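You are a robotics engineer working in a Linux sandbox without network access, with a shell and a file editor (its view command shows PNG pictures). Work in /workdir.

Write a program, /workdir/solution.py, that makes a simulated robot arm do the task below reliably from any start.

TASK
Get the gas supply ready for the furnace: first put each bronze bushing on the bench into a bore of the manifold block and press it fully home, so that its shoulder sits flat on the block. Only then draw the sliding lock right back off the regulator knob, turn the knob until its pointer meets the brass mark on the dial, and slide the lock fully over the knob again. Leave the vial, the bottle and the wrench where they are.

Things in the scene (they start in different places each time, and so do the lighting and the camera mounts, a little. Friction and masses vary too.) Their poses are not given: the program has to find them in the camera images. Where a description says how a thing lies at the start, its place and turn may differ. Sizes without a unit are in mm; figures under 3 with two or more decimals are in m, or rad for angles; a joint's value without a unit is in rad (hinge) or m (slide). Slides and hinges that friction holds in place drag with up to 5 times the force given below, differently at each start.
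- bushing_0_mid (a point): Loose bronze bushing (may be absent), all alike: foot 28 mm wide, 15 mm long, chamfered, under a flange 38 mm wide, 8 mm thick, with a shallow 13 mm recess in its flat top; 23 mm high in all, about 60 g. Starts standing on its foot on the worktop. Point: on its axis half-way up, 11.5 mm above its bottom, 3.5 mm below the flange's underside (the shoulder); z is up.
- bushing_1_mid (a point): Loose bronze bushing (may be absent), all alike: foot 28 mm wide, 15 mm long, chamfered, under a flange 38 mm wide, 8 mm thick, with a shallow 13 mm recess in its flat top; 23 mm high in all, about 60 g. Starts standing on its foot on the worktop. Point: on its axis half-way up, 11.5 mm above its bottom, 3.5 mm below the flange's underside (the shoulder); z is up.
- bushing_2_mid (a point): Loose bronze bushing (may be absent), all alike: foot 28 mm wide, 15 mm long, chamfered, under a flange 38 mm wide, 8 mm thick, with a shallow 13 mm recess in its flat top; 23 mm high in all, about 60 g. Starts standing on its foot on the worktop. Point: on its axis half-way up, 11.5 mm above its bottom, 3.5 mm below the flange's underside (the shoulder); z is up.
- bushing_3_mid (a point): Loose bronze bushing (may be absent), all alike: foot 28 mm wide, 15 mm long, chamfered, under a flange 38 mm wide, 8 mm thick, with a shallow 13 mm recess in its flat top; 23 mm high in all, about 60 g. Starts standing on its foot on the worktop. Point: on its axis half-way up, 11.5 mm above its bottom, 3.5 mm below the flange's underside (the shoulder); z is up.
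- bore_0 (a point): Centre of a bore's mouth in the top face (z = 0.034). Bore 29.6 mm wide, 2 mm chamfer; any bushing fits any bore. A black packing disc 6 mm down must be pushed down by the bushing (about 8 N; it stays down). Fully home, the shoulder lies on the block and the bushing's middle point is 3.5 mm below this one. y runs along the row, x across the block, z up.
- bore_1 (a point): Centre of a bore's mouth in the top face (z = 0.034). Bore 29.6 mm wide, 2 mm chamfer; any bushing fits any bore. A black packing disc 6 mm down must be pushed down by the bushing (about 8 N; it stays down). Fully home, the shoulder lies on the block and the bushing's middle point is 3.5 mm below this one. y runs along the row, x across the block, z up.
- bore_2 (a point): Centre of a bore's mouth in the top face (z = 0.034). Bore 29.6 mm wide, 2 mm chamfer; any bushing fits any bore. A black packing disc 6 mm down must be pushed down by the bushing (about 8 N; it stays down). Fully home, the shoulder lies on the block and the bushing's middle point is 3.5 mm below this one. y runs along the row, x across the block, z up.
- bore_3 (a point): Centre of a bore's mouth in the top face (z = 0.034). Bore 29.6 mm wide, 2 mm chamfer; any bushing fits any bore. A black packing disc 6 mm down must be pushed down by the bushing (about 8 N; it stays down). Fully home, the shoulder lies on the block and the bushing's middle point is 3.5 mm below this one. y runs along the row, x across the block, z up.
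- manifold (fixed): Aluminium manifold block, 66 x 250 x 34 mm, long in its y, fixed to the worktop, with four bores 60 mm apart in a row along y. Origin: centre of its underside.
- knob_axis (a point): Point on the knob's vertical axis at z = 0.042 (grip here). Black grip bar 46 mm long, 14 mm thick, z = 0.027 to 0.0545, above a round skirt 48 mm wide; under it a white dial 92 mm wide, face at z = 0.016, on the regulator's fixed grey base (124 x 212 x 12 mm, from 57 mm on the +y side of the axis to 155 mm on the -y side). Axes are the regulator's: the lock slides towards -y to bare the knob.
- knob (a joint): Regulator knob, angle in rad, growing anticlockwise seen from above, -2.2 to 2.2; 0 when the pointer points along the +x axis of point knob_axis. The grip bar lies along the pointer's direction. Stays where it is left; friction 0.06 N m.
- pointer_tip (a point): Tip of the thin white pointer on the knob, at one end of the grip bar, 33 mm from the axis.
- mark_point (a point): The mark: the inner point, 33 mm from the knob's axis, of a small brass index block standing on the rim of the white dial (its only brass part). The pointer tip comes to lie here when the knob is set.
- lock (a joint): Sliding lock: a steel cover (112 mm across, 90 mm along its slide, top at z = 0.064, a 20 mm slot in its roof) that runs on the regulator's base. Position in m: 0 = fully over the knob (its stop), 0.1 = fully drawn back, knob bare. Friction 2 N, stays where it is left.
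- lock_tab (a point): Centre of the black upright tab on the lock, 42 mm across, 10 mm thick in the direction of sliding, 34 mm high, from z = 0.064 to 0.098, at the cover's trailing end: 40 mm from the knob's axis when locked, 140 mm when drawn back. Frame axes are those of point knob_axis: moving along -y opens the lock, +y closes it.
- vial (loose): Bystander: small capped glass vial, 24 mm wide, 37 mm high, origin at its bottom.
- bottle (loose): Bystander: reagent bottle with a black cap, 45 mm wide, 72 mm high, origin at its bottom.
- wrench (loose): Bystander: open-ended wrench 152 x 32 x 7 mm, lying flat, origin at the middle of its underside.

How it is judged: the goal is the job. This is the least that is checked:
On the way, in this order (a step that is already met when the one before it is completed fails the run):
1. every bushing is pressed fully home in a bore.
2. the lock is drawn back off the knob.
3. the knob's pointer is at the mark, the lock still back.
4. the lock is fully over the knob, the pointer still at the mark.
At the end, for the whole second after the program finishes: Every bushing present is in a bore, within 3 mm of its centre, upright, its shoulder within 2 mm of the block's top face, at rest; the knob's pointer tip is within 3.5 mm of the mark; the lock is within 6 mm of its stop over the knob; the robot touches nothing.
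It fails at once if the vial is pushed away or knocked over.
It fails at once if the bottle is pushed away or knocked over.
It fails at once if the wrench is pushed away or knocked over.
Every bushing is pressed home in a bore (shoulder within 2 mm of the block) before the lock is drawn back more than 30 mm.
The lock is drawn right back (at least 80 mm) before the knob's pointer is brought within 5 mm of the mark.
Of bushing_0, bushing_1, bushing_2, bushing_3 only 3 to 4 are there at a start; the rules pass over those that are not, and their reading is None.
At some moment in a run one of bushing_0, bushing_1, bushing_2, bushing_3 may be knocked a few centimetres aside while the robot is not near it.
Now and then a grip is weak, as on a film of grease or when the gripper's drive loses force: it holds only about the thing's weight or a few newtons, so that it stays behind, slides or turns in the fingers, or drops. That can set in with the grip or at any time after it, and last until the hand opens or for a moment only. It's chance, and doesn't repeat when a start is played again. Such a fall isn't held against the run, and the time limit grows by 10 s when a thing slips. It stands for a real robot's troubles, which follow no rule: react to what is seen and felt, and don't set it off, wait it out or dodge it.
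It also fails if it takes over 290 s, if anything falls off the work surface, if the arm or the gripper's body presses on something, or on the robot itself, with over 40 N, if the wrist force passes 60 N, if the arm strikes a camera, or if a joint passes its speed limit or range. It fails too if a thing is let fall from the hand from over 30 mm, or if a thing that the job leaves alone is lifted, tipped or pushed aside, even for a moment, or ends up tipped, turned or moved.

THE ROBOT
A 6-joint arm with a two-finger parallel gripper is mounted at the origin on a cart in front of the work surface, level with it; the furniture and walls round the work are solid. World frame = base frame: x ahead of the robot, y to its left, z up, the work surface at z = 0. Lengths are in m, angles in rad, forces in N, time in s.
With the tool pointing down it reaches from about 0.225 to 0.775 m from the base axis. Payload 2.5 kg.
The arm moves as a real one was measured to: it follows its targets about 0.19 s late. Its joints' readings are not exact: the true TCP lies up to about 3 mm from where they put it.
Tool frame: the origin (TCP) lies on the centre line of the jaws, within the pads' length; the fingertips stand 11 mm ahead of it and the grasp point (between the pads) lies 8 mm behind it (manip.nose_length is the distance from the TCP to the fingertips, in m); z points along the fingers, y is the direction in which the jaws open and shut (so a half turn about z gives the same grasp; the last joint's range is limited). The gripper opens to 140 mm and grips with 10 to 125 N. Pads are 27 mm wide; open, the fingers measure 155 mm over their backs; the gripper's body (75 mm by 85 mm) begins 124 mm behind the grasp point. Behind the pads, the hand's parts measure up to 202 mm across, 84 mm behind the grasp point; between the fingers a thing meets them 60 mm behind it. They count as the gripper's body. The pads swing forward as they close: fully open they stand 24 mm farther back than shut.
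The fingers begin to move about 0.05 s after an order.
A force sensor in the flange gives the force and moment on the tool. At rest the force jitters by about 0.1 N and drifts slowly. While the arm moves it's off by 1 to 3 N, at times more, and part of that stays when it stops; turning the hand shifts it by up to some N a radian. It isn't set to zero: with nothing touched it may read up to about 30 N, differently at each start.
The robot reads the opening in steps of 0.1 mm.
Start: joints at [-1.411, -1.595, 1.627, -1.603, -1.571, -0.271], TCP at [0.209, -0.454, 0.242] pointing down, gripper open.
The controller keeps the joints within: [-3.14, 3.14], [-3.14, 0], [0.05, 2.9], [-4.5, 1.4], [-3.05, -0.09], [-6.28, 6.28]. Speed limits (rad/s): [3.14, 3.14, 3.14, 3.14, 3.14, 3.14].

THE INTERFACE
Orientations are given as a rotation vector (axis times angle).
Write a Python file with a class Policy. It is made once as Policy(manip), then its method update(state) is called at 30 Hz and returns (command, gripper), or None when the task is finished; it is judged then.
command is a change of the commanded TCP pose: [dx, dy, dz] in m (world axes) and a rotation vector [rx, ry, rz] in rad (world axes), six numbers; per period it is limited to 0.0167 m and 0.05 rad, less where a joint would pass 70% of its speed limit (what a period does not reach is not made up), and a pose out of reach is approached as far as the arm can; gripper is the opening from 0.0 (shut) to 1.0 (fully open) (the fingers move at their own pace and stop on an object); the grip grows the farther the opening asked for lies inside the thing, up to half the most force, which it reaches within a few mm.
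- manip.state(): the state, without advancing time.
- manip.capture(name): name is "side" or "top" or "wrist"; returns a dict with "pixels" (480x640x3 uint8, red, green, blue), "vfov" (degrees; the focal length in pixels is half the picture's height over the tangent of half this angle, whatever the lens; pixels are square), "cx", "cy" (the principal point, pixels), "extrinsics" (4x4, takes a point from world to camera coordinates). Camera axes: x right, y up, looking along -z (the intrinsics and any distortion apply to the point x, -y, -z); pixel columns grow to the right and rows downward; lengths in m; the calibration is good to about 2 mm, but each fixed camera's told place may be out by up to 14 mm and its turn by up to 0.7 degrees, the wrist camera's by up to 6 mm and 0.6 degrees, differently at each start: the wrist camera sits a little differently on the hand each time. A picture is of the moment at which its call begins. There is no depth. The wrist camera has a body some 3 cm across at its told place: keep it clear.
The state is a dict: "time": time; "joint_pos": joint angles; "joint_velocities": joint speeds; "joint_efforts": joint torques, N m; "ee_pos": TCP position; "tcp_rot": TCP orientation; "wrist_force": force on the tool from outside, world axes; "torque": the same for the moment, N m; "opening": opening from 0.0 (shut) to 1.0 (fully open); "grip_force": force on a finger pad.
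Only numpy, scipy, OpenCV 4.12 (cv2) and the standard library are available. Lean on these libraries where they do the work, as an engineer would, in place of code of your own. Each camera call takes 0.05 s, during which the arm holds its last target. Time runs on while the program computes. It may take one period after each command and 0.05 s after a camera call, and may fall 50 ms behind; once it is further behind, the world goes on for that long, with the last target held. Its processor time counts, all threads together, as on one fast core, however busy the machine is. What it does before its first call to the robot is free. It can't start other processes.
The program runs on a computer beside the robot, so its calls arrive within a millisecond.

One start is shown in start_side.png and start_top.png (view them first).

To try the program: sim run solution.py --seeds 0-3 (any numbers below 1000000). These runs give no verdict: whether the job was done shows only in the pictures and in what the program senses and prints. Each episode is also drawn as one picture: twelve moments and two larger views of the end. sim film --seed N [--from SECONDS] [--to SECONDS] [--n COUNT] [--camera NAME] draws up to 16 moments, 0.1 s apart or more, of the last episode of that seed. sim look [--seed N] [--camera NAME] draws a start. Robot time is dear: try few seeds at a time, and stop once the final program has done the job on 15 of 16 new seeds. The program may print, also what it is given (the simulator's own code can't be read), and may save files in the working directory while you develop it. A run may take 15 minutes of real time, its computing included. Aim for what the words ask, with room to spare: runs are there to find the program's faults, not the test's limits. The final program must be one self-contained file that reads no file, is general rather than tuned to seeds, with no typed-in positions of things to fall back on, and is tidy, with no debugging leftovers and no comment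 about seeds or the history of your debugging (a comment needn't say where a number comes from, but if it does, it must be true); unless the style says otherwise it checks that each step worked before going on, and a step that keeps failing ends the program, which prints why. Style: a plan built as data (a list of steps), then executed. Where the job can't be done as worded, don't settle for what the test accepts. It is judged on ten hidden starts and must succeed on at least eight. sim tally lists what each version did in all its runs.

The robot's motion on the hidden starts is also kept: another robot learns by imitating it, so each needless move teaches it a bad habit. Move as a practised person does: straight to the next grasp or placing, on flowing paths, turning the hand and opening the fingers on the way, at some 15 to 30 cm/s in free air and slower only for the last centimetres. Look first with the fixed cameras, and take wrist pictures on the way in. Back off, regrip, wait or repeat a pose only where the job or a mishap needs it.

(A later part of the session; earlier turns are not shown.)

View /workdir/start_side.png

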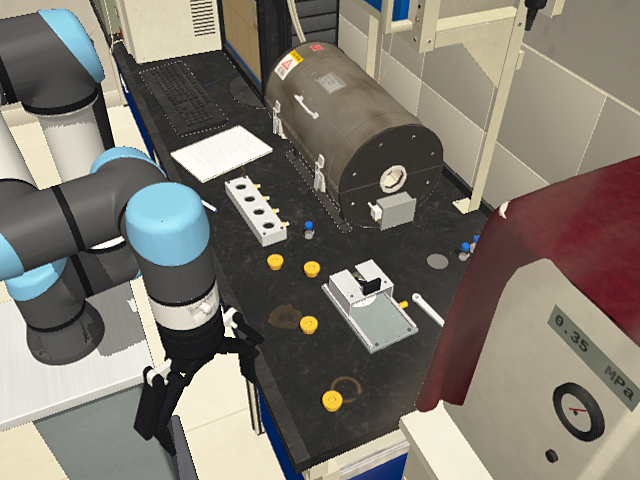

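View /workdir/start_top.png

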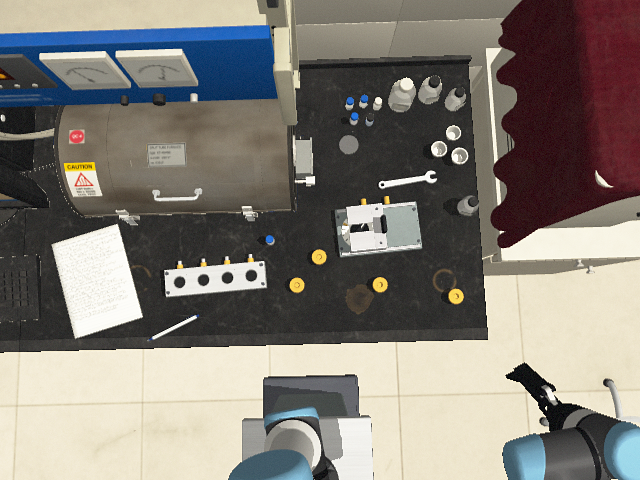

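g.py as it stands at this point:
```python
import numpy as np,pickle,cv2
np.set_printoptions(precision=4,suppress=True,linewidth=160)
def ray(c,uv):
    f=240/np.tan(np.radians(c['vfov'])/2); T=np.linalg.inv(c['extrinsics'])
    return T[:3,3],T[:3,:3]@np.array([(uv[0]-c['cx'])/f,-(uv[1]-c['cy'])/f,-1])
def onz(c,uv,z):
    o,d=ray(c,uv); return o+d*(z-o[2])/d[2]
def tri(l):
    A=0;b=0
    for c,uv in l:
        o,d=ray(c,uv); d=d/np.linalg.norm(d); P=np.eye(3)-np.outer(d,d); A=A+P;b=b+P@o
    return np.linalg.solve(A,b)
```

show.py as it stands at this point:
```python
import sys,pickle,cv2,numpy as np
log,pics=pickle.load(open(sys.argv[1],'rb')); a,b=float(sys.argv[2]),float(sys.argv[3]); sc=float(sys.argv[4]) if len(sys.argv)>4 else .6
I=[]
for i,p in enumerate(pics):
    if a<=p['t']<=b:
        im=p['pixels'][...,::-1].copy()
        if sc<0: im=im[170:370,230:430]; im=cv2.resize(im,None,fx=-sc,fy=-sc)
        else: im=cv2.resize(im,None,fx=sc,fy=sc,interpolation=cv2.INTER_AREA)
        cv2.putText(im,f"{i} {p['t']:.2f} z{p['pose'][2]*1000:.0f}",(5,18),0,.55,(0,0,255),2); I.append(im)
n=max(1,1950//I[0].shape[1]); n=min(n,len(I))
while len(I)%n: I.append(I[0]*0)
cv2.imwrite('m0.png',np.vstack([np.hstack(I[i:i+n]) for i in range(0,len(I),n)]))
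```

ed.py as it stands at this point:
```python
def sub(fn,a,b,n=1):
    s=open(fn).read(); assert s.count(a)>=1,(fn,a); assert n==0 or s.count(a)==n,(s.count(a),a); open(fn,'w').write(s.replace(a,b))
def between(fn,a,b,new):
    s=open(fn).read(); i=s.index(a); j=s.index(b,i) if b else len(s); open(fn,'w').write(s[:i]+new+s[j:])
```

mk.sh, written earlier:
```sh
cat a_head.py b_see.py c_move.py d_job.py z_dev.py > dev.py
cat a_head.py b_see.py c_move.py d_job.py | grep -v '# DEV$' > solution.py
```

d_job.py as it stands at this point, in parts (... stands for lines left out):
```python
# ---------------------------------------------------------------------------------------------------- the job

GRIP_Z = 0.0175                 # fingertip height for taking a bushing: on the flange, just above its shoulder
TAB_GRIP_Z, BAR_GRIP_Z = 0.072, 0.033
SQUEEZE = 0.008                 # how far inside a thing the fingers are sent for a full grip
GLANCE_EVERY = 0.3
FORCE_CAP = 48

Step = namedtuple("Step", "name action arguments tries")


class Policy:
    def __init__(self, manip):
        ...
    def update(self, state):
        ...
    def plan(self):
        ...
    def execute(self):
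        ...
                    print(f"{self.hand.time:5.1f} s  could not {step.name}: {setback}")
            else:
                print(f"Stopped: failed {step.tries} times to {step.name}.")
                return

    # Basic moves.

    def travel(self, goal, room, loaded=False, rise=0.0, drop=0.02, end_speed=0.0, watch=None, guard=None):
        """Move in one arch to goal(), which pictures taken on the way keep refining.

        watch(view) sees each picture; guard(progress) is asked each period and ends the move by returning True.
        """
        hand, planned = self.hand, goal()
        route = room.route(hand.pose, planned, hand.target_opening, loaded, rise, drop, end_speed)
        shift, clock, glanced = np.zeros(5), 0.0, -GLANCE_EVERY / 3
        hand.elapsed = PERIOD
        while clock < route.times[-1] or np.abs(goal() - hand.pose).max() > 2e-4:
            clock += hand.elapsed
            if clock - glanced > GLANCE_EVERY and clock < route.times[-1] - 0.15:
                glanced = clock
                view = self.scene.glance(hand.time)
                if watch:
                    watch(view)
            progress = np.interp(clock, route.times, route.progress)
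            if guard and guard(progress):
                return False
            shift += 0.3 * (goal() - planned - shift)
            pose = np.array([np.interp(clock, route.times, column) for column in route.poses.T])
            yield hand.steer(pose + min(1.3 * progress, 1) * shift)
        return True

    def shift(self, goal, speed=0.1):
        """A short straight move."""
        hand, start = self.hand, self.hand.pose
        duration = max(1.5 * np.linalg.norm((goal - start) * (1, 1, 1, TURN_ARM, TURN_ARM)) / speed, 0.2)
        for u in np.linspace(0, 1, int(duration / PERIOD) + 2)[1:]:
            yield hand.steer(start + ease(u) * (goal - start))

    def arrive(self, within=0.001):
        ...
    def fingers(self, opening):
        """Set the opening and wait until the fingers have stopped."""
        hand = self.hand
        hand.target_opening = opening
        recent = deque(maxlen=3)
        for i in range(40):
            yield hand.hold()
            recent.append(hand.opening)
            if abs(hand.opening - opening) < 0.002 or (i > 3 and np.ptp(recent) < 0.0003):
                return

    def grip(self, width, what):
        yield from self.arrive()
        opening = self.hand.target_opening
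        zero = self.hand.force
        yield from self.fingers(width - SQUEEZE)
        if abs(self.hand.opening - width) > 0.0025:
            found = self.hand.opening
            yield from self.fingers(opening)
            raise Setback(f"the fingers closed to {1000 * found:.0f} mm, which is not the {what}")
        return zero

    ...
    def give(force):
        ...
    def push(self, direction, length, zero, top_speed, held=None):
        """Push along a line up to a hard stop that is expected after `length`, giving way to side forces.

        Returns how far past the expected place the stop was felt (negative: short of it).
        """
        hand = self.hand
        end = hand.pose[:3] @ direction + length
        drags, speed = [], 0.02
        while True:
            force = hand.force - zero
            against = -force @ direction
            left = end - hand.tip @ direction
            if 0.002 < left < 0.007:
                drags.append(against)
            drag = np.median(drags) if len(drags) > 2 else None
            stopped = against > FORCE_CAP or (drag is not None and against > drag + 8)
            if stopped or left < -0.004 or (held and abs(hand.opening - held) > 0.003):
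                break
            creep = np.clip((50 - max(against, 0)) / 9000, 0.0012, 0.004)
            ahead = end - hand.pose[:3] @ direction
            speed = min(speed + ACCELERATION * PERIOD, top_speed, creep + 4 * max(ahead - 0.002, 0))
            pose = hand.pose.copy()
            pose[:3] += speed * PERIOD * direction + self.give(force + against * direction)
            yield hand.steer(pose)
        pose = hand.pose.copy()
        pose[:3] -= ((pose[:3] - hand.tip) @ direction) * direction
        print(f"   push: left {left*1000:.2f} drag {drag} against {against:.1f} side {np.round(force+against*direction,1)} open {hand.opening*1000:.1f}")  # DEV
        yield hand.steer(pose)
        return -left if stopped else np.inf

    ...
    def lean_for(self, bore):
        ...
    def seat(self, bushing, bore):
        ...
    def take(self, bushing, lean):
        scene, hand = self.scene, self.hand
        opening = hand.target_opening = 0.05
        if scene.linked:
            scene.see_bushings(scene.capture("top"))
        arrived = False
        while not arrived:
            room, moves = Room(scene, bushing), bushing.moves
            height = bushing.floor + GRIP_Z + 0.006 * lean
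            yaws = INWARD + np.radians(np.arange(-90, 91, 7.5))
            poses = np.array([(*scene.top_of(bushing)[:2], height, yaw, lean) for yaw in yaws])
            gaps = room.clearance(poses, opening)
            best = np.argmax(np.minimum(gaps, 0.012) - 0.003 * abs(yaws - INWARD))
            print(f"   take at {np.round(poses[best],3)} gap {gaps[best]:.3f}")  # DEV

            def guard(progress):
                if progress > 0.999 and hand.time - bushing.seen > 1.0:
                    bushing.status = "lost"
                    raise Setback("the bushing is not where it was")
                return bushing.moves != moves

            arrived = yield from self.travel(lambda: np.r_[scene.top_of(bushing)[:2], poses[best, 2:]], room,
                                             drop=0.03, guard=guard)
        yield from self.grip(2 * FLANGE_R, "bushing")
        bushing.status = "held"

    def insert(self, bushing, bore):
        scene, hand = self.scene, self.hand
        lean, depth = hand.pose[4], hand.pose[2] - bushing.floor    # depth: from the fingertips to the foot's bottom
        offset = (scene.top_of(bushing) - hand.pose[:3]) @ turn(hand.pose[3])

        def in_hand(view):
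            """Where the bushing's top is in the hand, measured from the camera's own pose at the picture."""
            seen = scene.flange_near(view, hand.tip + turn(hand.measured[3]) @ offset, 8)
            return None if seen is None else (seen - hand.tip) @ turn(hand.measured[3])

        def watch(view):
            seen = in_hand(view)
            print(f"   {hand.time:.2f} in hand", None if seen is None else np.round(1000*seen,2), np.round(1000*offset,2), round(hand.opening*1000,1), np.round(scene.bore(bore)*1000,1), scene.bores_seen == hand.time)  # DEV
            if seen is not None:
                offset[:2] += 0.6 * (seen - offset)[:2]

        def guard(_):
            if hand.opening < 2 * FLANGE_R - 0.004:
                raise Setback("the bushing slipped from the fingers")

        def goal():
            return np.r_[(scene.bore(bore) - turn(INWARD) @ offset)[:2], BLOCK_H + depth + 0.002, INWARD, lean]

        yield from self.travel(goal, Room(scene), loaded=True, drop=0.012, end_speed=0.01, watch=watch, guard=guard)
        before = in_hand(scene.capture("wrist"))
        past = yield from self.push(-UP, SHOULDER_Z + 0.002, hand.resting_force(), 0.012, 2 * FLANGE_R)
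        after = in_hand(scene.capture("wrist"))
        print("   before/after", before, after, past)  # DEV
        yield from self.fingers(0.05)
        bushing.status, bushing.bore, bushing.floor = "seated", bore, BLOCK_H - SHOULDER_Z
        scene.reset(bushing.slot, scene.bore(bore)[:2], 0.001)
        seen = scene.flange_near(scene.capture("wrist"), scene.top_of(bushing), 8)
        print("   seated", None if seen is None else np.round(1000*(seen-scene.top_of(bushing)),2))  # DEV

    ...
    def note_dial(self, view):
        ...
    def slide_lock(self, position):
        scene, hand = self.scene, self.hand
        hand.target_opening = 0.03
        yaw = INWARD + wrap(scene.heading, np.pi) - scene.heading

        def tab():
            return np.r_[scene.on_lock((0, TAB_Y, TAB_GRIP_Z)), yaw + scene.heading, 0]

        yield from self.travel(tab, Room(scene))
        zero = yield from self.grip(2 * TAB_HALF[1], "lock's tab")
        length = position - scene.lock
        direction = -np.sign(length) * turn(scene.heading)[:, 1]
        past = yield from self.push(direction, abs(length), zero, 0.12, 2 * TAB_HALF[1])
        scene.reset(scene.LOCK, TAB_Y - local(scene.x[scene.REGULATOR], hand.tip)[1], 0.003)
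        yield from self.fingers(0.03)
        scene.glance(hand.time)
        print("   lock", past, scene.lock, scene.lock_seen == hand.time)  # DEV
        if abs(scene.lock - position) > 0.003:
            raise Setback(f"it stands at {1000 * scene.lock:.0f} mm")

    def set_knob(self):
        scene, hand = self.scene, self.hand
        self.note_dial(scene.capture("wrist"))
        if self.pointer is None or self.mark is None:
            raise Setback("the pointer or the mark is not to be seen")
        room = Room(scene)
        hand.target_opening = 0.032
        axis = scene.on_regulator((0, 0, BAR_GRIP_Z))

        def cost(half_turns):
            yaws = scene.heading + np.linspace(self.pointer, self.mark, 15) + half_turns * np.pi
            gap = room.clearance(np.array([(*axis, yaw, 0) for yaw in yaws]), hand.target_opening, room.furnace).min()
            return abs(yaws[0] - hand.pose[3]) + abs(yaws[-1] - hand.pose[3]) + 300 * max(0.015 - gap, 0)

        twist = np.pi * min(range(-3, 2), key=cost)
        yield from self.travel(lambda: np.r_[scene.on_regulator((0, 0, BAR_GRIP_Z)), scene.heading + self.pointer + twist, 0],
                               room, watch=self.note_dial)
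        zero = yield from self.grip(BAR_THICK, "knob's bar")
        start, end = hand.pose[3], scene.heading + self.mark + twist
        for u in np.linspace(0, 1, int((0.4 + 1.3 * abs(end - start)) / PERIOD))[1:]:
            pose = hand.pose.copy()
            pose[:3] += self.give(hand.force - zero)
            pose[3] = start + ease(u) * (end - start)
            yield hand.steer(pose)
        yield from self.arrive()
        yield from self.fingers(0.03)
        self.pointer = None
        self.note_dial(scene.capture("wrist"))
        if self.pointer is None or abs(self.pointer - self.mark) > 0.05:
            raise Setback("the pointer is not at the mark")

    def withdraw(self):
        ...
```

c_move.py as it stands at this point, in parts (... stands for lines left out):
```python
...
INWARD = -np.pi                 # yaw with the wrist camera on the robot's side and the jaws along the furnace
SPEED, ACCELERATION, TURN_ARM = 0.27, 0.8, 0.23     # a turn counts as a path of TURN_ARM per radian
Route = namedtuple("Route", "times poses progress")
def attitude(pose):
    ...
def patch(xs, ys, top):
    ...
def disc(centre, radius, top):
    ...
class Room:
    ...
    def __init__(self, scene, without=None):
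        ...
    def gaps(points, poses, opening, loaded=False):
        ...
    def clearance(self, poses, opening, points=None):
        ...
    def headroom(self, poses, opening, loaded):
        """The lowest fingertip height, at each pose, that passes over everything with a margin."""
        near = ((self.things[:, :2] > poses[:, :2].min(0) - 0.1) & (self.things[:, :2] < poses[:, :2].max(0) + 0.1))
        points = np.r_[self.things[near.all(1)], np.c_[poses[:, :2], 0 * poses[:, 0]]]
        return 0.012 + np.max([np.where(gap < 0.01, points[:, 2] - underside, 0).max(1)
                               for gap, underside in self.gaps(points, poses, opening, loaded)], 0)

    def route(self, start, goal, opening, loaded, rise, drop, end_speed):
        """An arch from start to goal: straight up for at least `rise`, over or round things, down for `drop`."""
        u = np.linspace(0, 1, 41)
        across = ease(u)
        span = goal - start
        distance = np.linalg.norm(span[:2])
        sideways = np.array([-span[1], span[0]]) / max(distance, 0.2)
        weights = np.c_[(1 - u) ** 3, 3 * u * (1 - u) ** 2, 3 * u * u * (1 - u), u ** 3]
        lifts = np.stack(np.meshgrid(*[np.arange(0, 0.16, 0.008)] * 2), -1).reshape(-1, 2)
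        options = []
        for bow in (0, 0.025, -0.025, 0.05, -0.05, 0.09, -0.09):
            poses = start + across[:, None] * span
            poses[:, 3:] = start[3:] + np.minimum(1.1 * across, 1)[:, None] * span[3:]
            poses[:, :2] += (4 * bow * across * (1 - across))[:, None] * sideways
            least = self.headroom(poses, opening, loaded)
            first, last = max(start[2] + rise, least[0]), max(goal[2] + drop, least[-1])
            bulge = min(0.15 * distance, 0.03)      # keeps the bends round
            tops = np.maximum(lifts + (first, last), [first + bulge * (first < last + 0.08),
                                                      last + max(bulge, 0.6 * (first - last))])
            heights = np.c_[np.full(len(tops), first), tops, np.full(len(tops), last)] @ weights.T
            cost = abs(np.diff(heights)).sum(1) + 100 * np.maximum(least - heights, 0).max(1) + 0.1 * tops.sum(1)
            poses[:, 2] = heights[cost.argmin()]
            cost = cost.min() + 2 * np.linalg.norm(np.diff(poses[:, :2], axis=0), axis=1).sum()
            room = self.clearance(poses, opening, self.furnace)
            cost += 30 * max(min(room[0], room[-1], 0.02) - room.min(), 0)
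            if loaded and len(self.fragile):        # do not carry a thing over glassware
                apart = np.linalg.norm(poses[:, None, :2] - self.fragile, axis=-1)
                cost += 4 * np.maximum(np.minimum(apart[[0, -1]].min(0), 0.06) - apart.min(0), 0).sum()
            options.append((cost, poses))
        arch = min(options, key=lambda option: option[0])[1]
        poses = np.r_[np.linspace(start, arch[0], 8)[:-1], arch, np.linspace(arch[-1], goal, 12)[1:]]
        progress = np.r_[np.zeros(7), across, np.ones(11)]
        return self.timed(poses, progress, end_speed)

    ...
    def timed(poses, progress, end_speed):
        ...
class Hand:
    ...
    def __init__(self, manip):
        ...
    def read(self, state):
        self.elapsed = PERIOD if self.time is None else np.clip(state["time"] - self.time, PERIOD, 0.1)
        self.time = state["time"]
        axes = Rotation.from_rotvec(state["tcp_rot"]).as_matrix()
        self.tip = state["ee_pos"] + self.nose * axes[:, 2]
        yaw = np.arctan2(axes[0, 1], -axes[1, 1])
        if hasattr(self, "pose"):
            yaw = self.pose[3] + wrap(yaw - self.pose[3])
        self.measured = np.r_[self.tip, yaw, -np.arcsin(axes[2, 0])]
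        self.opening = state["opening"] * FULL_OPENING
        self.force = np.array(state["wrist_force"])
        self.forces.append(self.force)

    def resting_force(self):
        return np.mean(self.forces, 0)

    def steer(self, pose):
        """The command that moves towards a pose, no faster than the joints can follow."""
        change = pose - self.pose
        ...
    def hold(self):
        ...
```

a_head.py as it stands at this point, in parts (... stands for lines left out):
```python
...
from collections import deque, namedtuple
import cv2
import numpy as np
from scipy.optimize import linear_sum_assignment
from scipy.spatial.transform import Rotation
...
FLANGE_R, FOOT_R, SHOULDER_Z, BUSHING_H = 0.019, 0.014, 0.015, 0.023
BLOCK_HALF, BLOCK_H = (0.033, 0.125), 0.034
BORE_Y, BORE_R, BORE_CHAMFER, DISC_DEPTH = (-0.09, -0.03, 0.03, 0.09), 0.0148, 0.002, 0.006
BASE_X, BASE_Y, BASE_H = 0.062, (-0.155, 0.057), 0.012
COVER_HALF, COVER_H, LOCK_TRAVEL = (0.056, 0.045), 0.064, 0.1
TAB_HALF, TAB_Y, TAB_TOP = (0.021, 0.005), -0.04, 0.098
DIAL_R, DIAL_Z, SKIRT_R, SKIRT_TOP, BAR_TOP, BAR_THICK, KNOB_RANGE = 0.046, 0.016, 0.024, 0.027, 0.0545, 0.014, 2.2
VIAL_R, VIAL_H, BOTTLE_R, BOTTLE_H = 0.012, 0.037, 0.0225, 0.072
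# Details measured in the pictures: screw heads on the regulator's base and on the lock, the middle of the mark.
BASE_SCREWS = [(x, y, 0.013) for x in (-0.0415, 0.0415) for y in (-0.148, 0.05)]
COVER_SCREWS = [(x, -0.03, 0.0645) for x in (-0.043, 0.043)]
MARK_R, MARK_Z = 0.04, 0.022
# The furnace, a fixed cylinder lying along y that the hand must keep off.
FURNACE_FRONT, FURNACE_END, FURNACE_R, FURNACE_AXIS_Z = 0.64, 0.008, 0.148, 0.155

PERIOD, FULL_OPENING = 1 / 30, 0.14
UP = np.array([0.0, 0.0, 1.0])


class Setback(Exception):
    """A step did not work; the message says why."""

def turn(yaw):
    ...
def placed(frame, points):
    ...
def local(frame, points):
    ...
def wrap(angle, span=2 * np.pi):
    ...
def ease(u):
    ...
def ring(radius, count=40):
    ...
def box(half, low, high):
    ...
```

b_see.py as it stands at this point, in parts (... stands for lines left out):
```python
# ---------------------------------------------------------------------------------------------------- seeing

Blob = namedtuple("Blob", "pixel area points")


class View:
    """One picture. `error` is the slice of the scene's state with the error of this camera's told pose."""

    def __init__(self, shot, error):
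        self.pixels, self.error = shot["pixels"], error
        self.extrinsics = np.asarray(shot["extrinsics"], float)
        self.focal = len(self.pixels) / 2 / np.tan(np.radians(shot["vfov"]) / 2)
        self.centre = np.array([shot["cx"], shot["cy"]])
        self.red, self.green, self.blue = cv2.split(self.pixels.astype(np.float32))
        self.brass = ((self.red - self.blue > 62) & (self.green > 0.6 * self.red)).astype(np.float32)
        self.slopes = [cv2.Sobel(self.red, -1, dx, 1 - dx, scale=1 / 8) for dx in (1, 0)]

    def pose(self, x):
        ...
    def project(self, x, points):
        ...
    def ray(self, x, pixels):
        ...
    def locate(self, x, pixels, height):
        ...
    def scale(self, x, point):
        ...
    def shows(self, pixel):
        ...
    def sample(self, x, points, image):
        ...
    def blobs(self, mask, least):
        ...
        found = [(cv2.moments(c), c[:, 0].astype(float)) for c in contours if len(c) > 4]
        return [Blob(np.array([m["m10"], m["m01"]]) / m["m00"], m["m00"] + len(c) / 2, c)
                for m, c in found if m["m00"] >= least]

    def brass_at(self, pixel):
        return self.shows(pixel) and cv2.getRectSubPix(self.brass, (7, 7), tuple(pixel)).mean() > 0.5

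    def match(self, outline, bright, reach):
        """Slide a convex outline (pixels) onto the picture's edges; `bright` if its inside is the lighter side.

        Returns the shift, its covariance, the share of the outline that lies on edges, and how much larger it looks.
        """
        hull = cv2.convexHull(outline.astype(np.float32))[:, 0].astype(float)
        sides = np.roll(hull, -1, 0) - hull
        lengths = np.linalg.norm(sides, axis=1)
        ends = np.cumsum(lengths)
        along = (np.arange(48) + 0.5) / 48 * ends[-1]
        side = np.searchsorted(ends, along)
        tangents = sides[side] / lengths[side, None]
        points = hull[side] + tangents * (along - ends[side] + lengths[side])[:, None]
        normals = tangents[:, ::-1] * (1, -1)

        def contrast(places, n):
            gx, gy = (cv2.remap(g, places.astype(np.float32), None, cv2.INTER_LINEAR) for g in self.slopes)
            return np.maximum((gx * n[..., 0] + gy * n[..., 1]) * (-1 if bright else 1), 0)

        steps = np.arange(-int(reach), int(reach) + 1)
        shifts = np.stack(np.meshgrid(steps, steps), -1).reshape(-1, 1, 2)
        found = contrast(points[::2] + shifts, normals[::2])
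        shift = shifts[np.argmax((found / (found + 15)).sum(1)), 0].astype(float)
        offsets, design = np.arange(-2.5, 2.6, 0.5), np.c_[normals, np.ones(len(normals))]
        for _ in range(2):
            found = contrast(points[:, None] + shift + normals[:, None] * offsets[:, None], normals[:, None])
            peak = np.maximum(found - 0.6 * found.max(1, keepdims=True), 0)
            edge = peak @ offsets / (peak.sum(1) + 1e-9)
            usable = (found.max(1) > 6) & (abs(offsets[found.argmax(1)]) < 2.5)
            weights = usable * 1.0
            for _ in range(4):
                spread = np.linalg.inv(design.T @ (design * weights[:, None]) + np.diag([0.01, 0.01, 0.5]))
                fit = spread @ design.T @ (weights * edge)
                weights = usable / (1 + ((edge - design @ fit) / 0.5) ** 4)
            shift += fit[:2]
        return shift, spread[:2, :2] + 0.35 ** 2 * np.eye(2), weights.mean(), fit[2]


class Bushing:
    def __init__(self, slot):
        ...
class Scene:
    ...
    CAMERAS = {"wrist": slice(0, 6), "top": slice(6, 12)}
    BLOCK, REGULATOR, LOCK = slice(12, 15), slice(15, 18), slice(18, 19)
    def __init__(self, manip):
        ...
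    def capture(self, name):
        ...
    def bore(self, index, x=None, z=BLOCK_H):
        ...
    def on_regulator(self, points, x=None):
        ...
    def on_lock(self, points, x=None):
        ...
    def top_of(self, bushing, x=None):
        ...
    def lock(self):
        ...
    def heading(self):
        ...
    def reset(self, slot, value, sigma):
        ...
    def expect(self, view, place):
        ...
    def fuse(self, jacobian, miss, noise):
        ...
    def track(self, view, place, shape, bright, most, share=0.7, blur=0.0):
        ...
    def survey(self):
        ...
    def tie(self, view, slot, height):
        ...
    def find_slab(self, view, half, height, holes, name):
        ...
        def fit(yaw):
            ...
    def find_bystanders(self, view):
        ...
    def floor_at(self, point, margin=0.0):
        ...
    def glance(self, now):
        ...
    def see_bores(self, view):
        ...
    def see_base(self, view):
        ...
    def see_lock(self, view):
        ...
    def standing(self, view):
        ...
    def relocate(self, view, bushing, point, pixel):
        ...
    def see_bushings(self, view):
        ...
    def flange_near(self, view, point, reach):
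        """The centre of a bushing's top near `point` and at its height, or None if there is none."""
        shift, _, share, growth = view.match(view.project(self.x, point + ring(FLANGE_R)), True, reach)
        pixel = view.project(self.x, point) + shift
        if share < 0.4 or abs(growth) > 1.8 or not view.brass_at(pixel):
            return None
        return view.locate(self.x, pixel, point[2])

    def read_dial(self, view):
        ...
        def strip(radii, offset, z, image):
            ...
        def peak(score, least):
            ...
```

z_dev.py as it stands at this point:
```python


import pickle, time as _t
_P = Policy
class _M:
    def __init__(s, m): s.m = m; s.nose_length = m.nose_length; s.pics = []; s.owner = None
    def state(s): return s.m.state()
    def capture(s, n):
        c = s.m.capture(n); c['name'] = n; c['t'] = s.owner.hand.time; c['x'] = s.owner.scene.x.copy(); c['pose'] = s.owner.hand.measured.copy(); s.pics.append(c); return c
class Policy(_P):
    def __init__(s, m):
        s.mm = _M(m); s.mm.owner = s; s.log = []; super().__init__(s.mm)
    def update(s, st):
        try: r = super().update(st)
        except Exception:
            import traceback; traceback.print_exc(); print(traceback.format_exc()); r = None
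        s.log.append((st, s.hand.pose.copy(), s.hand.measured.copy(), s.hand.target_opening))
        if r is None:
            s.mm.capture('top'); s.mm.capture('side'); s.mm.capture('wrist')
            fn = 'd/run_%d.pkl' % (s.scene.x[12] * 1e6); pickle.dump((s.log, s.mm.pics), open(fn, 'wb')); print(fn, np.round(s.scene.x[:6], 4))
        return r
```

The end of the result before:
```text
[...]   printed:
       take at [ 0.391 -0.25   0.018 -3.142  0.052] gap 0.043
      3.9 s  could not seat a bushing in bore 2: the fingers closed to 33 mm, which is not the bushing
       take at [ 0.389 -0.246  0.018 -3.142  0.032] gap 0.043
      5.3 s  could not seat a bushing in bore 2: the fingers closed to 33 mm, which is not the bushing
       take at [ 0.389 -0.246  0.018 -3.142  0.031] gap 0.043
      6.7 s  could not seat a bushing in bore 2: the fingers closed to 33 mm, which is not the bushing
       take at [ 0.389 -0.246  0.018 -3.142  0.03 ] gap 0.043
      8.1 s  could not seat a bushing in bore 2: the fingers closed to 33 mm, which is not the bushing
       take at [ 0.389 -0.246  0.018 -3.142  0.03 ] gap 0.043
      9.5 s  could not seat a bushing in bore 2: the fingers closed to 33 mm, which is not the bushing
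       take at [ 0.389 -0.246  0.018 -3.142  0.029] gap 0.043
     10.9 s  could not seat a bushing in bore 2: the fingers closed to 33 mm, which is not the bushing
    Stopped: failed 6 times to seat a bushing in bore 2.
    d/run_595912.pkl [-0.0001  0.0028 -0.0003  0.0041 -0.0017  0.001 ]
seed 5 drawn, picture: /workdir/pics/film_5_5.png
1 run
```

```bash
cd /workdir; python3 -c "
from g import *
log,pics=pickle.load(open('d/run_595912.pkl','rb'))
for st,p,m,g in log:
  if 3.2<st['time']<4.1: print(round(st['time'],2),m[:3],g,round(st['opening']*140,1),round(st['grip_force'],1),st['wrist_force'])
"; python3 show.py d/run_595912.pkl 2.5 5 -2.4
```

View /workdir/m0.png

```text
3.23 [ 0.3892 -0.2464  0.0281] 0.05 50.0 0.0 [  5.4131 -12.4175  -1.2216]
3.27 [ 0.3892 -0.2463  0.0259] 0.05 50.0 0.0 [  4.2129 -11.8182  -1.4721]
3.3 [ 0.3892 -0.2462  0.024 ] 0.05 50.0 0.0 [  4.8914 -12.1633  -0.676 ]
3.33 [ 0.3892 -0.2462  0.0225] 0.05 50.0 0.0 [  4.5916 -12.3265  -1.4298]
3.37 [ 0.3892 -0.2462  0.0213] 0.05 50.0 0.0 [  4.9963 -11.9008  -1.4794]
3.4 [ 0.3892 -0.2462  0.0203] 0.05 50.0 0.0 [  4.9929 -12.473   -1.9921]
3.43 [ 0.3892 -0.2462  0.0196] 0.05 50.0 0.0 [  4.7418 -12.3242  -2.0053]
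3.47 [ 0.3892 -0.2461  0.0191] 0.05 50.0 0.0 [  4.8619 -12.3521  -2.2356]
3.5 [ 0.3892 -0.2462  0.0187] 0.03 50.0 0.0 [  5.2266 -12.4837  -2.2115]
3.53 [ 0.3892 -0.2462  0.0184] 0.03 50.0 0.0 [  4.8541 -12.2093  -1.8592]
3.57 [ 0.3893 -0.2462  0.0183] 0.03 47.6 0.0 [  5.0678 -12.2343  -1.8128]
3.6 [ 0.3893 -0.2462  0.0181] 0.03 40.0 0.0 [  4.7337 -12.204   -1.8199]
3.63 [ 0.3894 -0.2464  0.0183] 0.03 33.4 52.6 [ 2.0307 -9.3204 18.553 ]
3.67 [ 0.3897 -0.2466  0.0185] 0.03 32.9 60.8 [  3.6134 -10.6405   8.6784]
3.7 [ 0.3897 -0.2466  0.0185] 0.03 32.9 60.9 [  3.2561 -10.3812  10.1043]
3.73 [ 0.3897 -0.2466  0.0185] 0.05 32.9 60.9 [  2.9653 -10.1912  10.328 ]
3.77 [ 0.3897 -0.2466  0.0185] 0.05 32.9 61.0 [  2.8245 -10.3111  10.9262]
3.8 [ 0.3897 -0.2466  0.0184] 0.05 35.3 27.9 [  5.0477 -12.0463  -2.5465]
3.83 [ 0.3894 -0.2464  0.0181] 0.05 42.8 0.0 [  4.8733 -12.3358  -2.0307]
3.87 [ 0.3893 -0.2462  0.0179] 0.05 49.1 0.0 [  4.7459 -12.3989  -1.6959]
3.95 [ 0.3893 -0.2462  0.0178] 0.05 49.9 0.0 [  4.5346 -12.3474  -1.4812]
3.98 [ 0.3893 -0.2462  0.0179] 0.05 50.0 0.0 [  4.8228 -12.3761  -1.3758]
4.02 [ 0.3892 -0.2461  0.018 ] 0.05 50.0 0.0 [  5.0584 -12.3116  -2.0425]
4.05 [ 0.3891 -0.2461  0.0187] 0.05 50.0 0.0 [  5.2279 -12.3543  -2.0853]
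```

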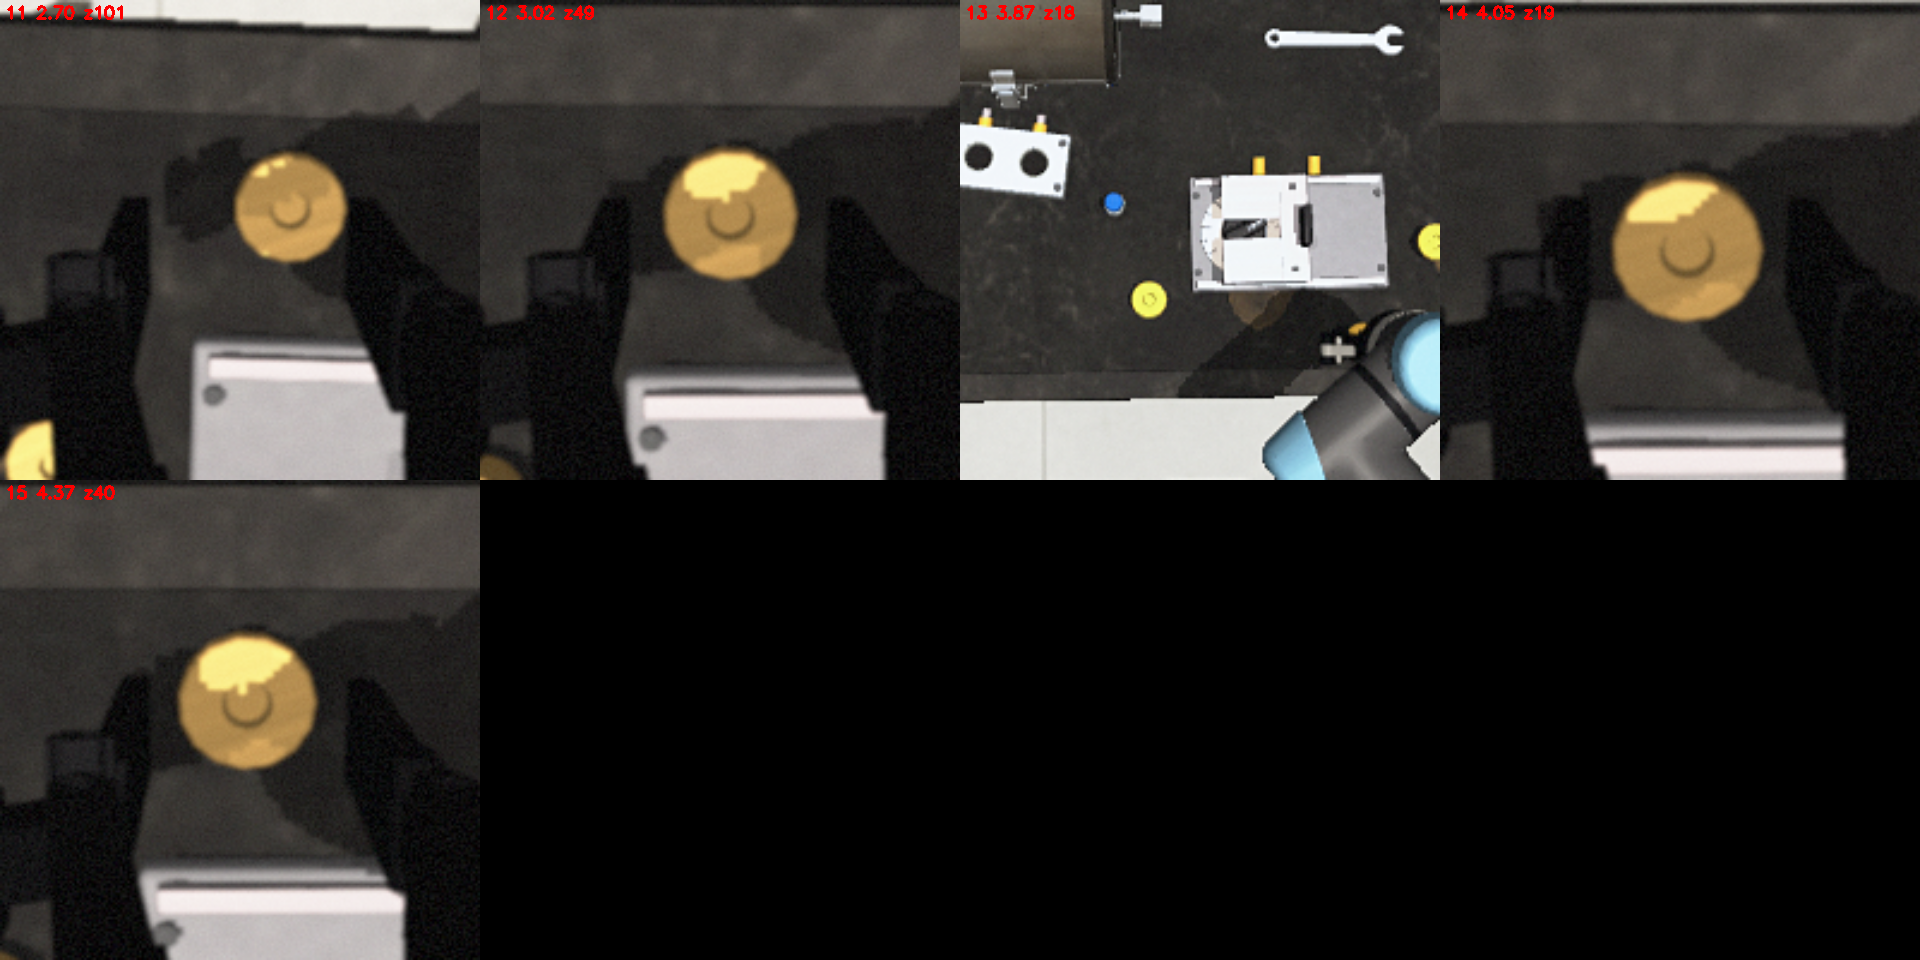

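```bash
cd /workdir; python3 - <<'E'
from ed import *
sub('d_job.py',"SQUEEZE = 0.008 ","SQUEEZE = 0.012 ")
sub('d_job.py',"yield from self.fingers(width - SQUEEZE)\n        if abs(self.hand.opening - width) > 0.0025:","yield from self.fingers(max(width - SQUEEZE, 0))\n        print(f'   grip {self.hand.opening*1000:.1f} {self.hand.grip_force:.1f}')  # DEV\n        if not self.hand.holds(width):")
sub('d_job.py',"(held and abs(hand.opening - held) > 0.003)","(held and not hand.holds(held))")
sub('d_job.py',"if hand.opening < 2 * FLANGE_R - 0.004:","if not hand.holds(2 * FLANGE_R):")
sub('c_move.py',"    def resting_force",'''    def holds(self, width):
        """Whether a thing this wide is between the fingers, which read some 5 mm less as they flex in a full grip."""
        return -0.008 < self.opening - width < 0.003

    def resting_force''')
sub('c_move.py',"        self.force = np.array","        self.grip_force = state[\"grip_force\"]\n        self.force = np.array")
sub('d_job.py',"if abs(hand.opening - opening) < 0.002 or","if abs(hand.opening - opening) < 0.0015 or")
E
sh mk.sh; sim run dev.py --seeds 5
```

```text
seed 5: stopped at 24.84 s: the force at the wrist passed 60 N (24.84 s)
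  peaks (forces smoothed over 0.04 s; joint_speed as a share of its limit): {'wrist_N': 62.85, 'joint_speed': 0.44}
  printed:
       take at [ 0.39  -0.25   0.018 -3.142  0.051] gap 0.043
       grip 32.9 61.0
       3.78 in hand [ 0.05 -0.07  5.2 ] [-0.01  0.02  5.2 ] 32.8 [600.2 218.7  34. ] False
       4.10 in hand [ 0.11 -0.17  5.2 ] [ 0.03 -0.04  5.2 ] 32.8 [600.2 218.7  34. ] False
       4.42 in hand [0.45 0.06 5.2 ] [ 0.08 -0.12  5.2 ] 32.8 [599.5 219.2  34. ] False
       4.73 in hand [ 0.81 -0.11  5.2 ] [ 0.3  -0.01  5.2 ] 32.8 [599.5 219.8  34. ] False
       5.05 in hand [ 0.74 -0.11  5.2 ] [ 0.61 -0.07  5.2 ] 32.8 [599.  219.7  34. ] False
       5.37 in hand [0.88 0.17 5.2 ] [ 0.68 -0.1   5.2 ] 32.8 [599.  220.3  34. ] True
       5.68 in hand None [0.8  0.06 5.2 ] 32.8 [598.5 220.5  34. ] True
       6.00 in hand None [0.8  0.06 5.2 ] 32.8 [598.5 220.5  34. ] True
       push: left 1.35 drag 6.980248018068771 against 16.0 side [-6.2 -1.3  0. ] open 32.8
       before/after None None -0.0013481331030897811
       seated [ 0.38 -0.83  0.  ]
      8.4 s  done: seat a bushing in bore 2
       take at [ 0.493 -0.328  0.018 -3.142  0.   ] gap 0.015
       grip 32.9 61.8
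       12.20 in hand [0.2  0.33 5.5 ] [ 0.  -0.   5.5] 32.9 [590.8 160.9  34. ] False
       12.52 in hand [0.28 0.41 5.5 ] [0.12 0.2  5.5 ] 32.9 [590.8 160.9  34. ] False
       12.83 in hand [0.29 0.58 5.5 ] [0.22 0.32 5.5 ] 32.9 [590.8 160.9  34. ] False
       13.15 in hand None [0.26 0.48 5.5 ] 32.9 [590.8 160.9  34. ] False
       13.47 in hand None [0.26 0.48 5.5 ] 32.9 [590.7 161.   34. ] True
       13.78 in hand [0.22 0.19 5.5 ] [0.26 0.48 5.5 ] 32.9 [590.8 161.1  34. ] False
       14.10 in hand [0.25 0.24 5.5 ] [0.24 0.3  5.5 ] 32.9 [590.8 161.1  34. ] True
       14.42 in hand None [0.25 0.27 5.5 ] 32.9 [590.8 161.2  34. ] True
       push: left 0.78 drag 6.844038191796471 against 15.7 side [-6.4 -1.3  0. ] open 32.9
       before/after None [0.00046901 0.00025598 0.0055    ] -0.000780499328870185
       seated [ 0.02 -0.26  0.  ]
     17.1 s  done: seat a bushing in bore 1
       take at [ 0.436 -0.02   0.018 -3.011  0.   ] gap 0.011
       grip 32.9 61.0
       19.55 in hand [0.3  0.12 5.5 ] [0.  0.  5.5] 32.8 [583.2 101.7  34. ] False
       19.87 in hand [0.35 0.1  5.5 ] [0.18 0.07 5.5 ] 32.8 [583.2 101.7  34. ] False
       20.18 in hand [ 0.35 -0.02  5.5 ] [0.28 0.09 5.5 ] 32.8 [583.2 101.7  34. ] False
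       20.50 in hand [0.27 0.05 5.5 ] [0.32 0.02 5.5 ] 32.8 [583.2 101.7  34. ] True
       push: left 1.19 drag 7.435938968076829 against 15.9 side [-6.6  0.7  0. ] open 32.8
       before/after None None -0.0011916010187293102
       seated [-0.01 -0.09  0.  ]
     23.0 s  done: seat a bushing in bore 0
seed 5 drawn, picture: /workdir/pics/film_6_5.png
1 run
```

```bash
cd /workdir; sim film --seed 5 --from 23 --to 24.9 --n 12 --camera wrist; sim film --seed 5 --from 23 --to 24.9 --n 12 --camera side; ls -t pics | head -2
```

```text
picture: /workdir/pics/part_0_5.png
picture: /workdir/pics/part_1_5.png
part_1_5.png
part_0_5.png
```

View /workdir/pics/part_0_5.png

View /workdir/pics/part_1_5.png

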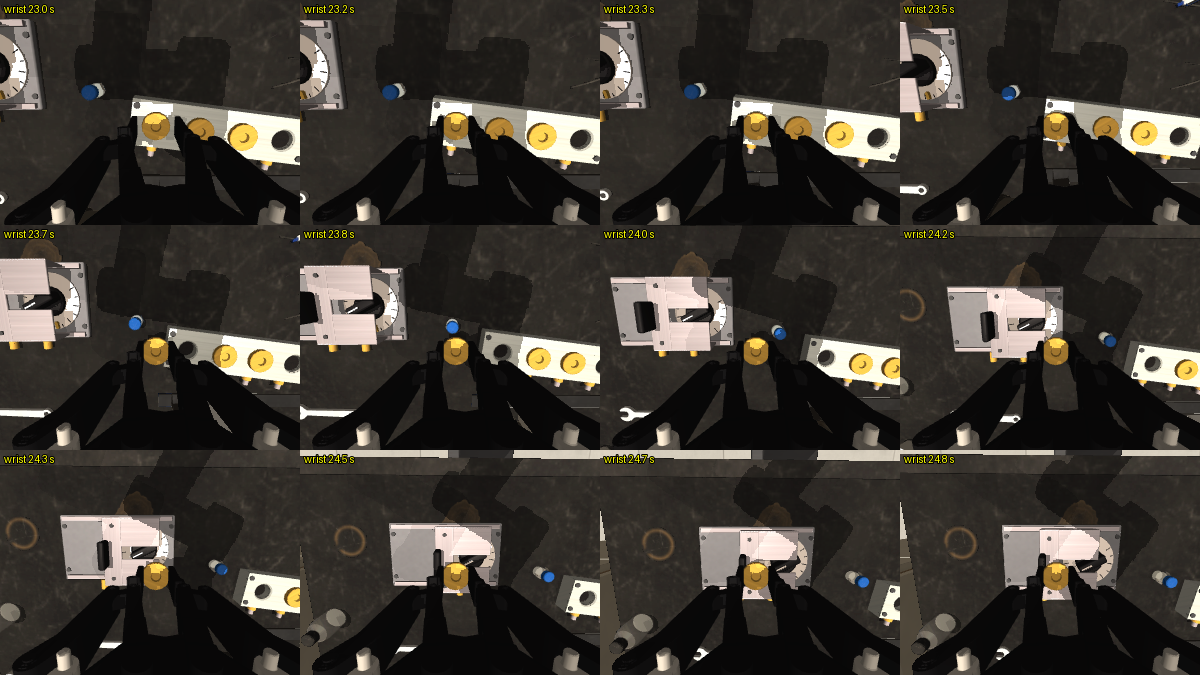

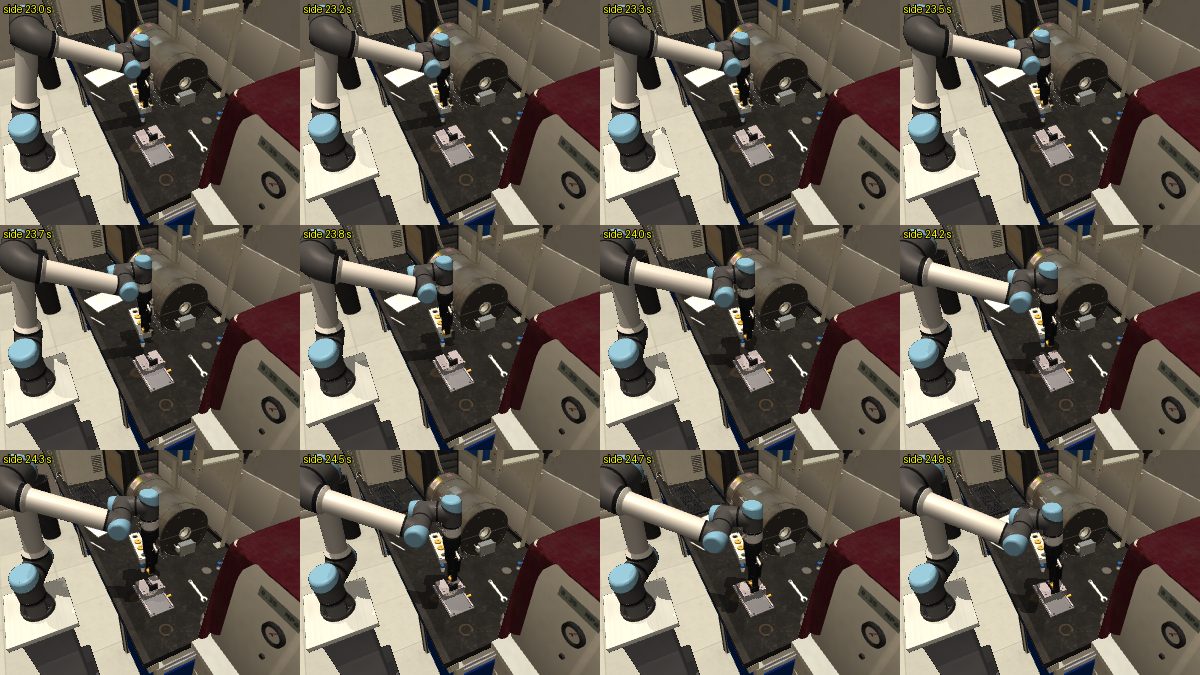

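```bash
cd /workdir; python3 - <<'E'
from ed import *
between('d_job.py',"    def travel(","    def shift(",'''    def travel(self, goal, room, opening=None, drop=0.02, end_speed=0.0, watch=None, guard=None):
        """Move in one arch to goal(), which pictures taken on the way keep refining.

        The fingers take on `opening` once they are clear; without one they are carrying a bushing.
        watch(view) sees each picture; guard(progress) is asked each period and ends the move by returning True.
        """
        hand, planned = self.hand, goal()
        loaded = opening is None
        width = hand.opening if loaded else opening if hand.pose[2] > 0.15 else max(opening, hand.opening)
        route = room.route(hand.pose, planned, width, loaded, drop, end_speed)
        shift, clock, glanced = np.zeros(5), 0.0, -GLANCE_EVERY / 3
        zero = hand.resting_force()
        hand.elapsed = PERIOD
        while clock < route.times[-1] or np.abs(goal() - hand.pose).max() > 2e-4:
            clock += hand.elapsed
            if clock - glanced > GLANCE_EVERY and clock < route.times[-1] - 0.15:
                glanced = clock
                view = self.scene.glance(hand.time)
                if watch:
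                    watch(view)
            progress = np.interp(clock, route.times, route.progress)
            if guard and guard(progress):
                return False
            if not loaded and np.interp(clock - LAG, route.times, route.progress) > 0:
                hand.target_opening = opening
            if clock < 0.5:
                zero = hand.resting_force()
            elif np.linalg.norm(hand.force - zero) > 14:
                hand.pose = hand.pose if False else hand.pose
                yield hand.steer(hand.measured + (0, 0, 0.003, 0, 0))
                yield from self.shift(hand.measured + (0, 0, 0.02, 0, 0))
                raise Setback("the hand met something on its way")
            shift += 0.3 * (goal() - planned - shift)
            pose = np.array([np.interp(clock, route.times, column) for column in route.poses.T])
            yield hand.steer(pose + min(1.3 * progress, 1) * shift)
        return True

'''.replace("                hand.pose = hand.pose if False else hand.pose\n",""))
sub('c_move.py',"loaded, rise, drop, end_speed):","loaded, drop, end_speed):")
sub('c_move.py',"straight up for at least `rise`, over or round things, down for `drop`.","straight up until clear, over or round things, straight down for `drop`.")
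sub('c_move.py',"max(start[2] + rise, least[0])","max(start[2], least[0])")
sub('a_head.py',"PERIOD, FULL_OPENING = 1 / 30, 0.14","PERIOD, LAG, FULL_OPENING = 1 / 30, 0.19, 0.14")
sub('d_job.py',"opening = hand.target_opening = 0.05","opening = 0.05")
sub('d_job.py',"drop=0.03, guard=guard","opening, drop=0.03, guard=guard")
sub('d_job.py',"loaded=True, drop","drop")
sub('d_job.py',"        hand.target_opening = 0.03\n","")
sub('d_job.py',"travel(tab, Room(scene))","travel(tab, Room(scene), 0.03)")
sub('d_job.py',"        hand.target_opening = 0.032\n","")
sub('d_job.py',"hand.target_opening, room.furnace","0.03, room.furnace")
sub('d_job.py',"room, watch=self.note_dial","room, 0.03, watch=self.note_dial")
sub('d_job.py',"hand.pose[4], hand.pose[2] - bushing.floor","hand.pose[4], hand.tip[2] - bushing.floor")
sub('d_job.py',"(scene.top_of(bushing) - hand.pose[:3])","(scene.top_of(bushing) - hand.tip)")
sub('b_see.py',"def match(self, outline, bright, reach):","def match(self, outline, bright, reach, slopes=None):")
sub('b_see.py',"for g in self.slopes)","for g in slopes or self.slopes)")
sub('b_see.py',"self.slopes = [cv2.Sobel(self.red, -1, dx, 1 - dx, scale=1 / 8) for dx in (1, 0)]","self.slopes = slopes_of(self.red)")
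sub('b_see.py',"class View:","def slopes_of(image):\n    return [cv2.Sobel(image, -1, dx, 1 - dx, scale=1 / 8) for dx in (1, 0)]\n\n\nclass View:")
sub('b_see.py',"point + ring(FLANGE_R)), True, reach)","point + ring(FLANGE_R)), True, reach,\n                                             slopes_of(view.red - view.blue))")
sub('z_dev.py',"        if r is None:\n            s.mm.capture('top'); s.mm.capture('side'); s.mm.capture('wrist')","        big = np.linalg.norm(st['wrist_force'] - s.log[0][0]['wrist_force']) > 52 and not hasattr(s, 'big')\n        if big: s.big = 1\n        if r is None: s.mm.capture('top'); s.mm.capture('side'); s.mm.capture('wrist')\n        if r is None or big:")
E
sh mk.sh; sim run dev.py --seeds 5
```

```text
seed 5: stopped at 40.12 s: the program stopped with an error, or used up its computing time (40.12 s, 0.07 s of it while the program computed)
  peaks (forces smoothed over 0.04 s; joint_speed as a share of its limit): {'wrist_N': 18.85, 'joint_speed': 0.44}
  printed:
    Traceback (most recent call last):
      File "/workdir/dev.py", line 969, in update
        fn = 'd/run_%d.pkl' % (s.scene.x[12] * 1e6); pickle.dump((s.log, s.mm.pics), open(fn, 'wb')); print(fn, np.round(s.scene.x[:6], 4))
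                                                     ~~~~~~~~~~~^^^^^^^^^^^^^^^^^^^^^^^^^^^^^^^^^^^^
    OSError: [Errno 27] File too large
       take at [ 0.391 -0.25   0.018 -3.142  0.053] gap 0.043
       grip 32.9 61.0
       3.85 in hand [-0.07 -0.13  4.45] [ 0.41 -0.4   4.45] 32.8 [600.5 218.8  34. ] False
       4.17 in hand [-0.04 -0.2   4.45] [ 0.12 -0.24  4.45] 32.8 [600.5 218.8  34. ] False
       4.48 in hand [0.31 0.02 4.45] [ 0.03 -0.22  4.45] 32.8 [599.6 219.3  34. ] False
       4.80 in hand [ 0.77 -0.1   4.45] [ 0.2  -0.08  4.45] 32.8 [599.5 219.8  34. ] False
       5.12 in hand [ 0.51 -0.11  4.45] [ 0.54 -0.09  4.45] 32.8 [599.1 219.7  34. ] False
       5.43 in hand [0.83 0.23 4.45] [ 0.52 -0.1   4.45] 32.8 [599.  220.3  34. ] True
       5.75 in hand [1.5  0.28 4.45] [0.71 0.09 4.45] 32.8 [598.6 220.5  34. ] True
       6.07 in hand [1.36 0.21 4.45] [1.19 0.21 4.45] 32.8 [598.4 220.4  34. ] True
       push: left 0.63 drag 7.108393880622801 against 16.8 side [-8.2 -1.8  0. ] open 32.8
       before/after [0.00156771 0.00015281 0.00445204] [0.00122688 0.00038776 0.00445204] -0.0006328476708592004
       seated [ 0.22 -0.06  0.  ]
      8.7 s  done: seat a bushing in bore 2
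       take at [ 0.493 -0.328  0.018 -3.142  0.   ] gap 0.015
       grip 32.9 61.8
       12.40 in hand [0.   0.34 4.79] [ 0.28 -0.31  4.79] 35.6 [590.8 160.8  34. ] False
       12.72 in hand [-0.01  0.37  4.79] [0.11 0.08 4.79] 36.4 [590.8 160.9  34. ] False
       13.03 in hand [0.13 0.48 4.79] [0.04 0.26 4.79] 36.4 [590.8 160.9  34. ] False
       13.35 in hand [0.17 0.36 4.79] [0.1  0.39 4.79] 36.4 [590.8 160.9  34. ] False
       13.67 in hand [0.16 0.23 4.79] [0.14 0.37 4.79] 36.4 [590.7 161.   34. ] True
       13.98 in hand [-0.08  0.16  4.79] [0.15 0.29 4.79] 36.4 [590.8 161.1  34. ] False
       14.30 in hand [-0.04  0.21  4.79] [0.02 0.21 4.79] 36.4 [590.8 161.1  34. ] True
       14.62 in hand [0.13 0.24 4.79] [-0.02  0.21  4.79] 36.4 [590.8 161.2  34. ] True
       push: left -1.90 drag 2.171353390616438 against 10.9 side [-1.3 -0.1  0. ] open 37.1
       before/after [0.0001919  0.00018528 0.00478774] [-0.00281479 -0.00028151  0.00478774] 0.0019007220326660718
       seated [2.63 0.29 0.  ]
     18.0 s  done: seat a bushing in bore 1
       take at [ 0.436 -0.02   0.018 -3.011  0.   ] gap 0.011
       grip 32.9 61.0
       20.42 in hand [0.29 0.13 4.82] [ 0.53 -0.22  4.82] 32.8 [583.2 101.6  34. ] False
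       20.73 in hand [0.3  0.02 4.82] [ 0.39 -0.01  4.82] 32.8 [583.2 101.6  34. ] False
       21.05 in hand [ 0.32 -0.06  4.82] [0.33 0.01 4.82] 32.8 [583.2 101.6  34. ] False
       21.37 in hand [ 0.45 -0.19  4.82] [ 0.33 -0.03  4.82] 32.8 [583.2 101.7  34. ] True
       push: left 0.56 drag 6.642038716434117 against 15.2 side [-6.6 -0.6  0. ] open 32.8
       before/after [4.32946960e-04 3.77121241e-05 4.81958766e-03] [4.54309881e-04 8.29253517e-05 4.81958766e-03] -0.0005598428206472356
       seated [ 0.18 -0.16  0.  ]
     24.0 s  done: seat a bushing in bore 0
       grip 7.5 63.7
       push: left -0.86 drag 6.361246953654005 against 15.2 side [-2.4 -0.   8.7] open 7.5
       lock 0.0008606014288790598 0.10033636033511792 True
     29.3 s  done: draw the lock back
       29.30 dial -1.0967235757102287 0.1303103795400995 [ 0.5061 -0.1224  0.0083  0.1003]
       29.50 dial -1.0972061840931273 0.13394027617862214 [ 0.5061 -0.1224  0.0084  0.1003]
       29.82 dial -1.0859449187605699 0.13618691968258556 [ 0.5061 -0.1224  0.0085  0.1002]
       30.13 dial -1.0856456050777448 0.16140624604571308 [ 0.5061 -0.1224  0.0085  0.1002]
       30.45 dial -1.0927144338943573 0.17640036419583138 [ 0.506  -0.1224  0.0085  0.1002]
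       30.77 dial -1.093937634964611 0.1860615754243602 [ 0.506  -0.1224  0.0085  0.1002]
       31.08 dial -1.0903084025851468 0.1915107975582213 [ 0.506  -0.1224  0.0085  0.1002]
       grip 11.2 63.1
       34.30 dial 0.17264343257322956 0.1757021442460358 [ 0.5061 -0.1224  0.0085  0.1001]
     34.3 s  done: turn the knob to the mark
       grip 7.5 63.8
       push: left -0.57 drag 6.975452026524188 against 15.7 side [ 0.4  0.  -3.4] open 7.5
       lock 0.0005744114048776561 9.170014271793569e-05 True
     39.3 s  done: slide the lock over the knob
     40.0 s  done: withdraw
seed 5 drawn, picture: /workdir/pics/film_7_5.png
1 run
```

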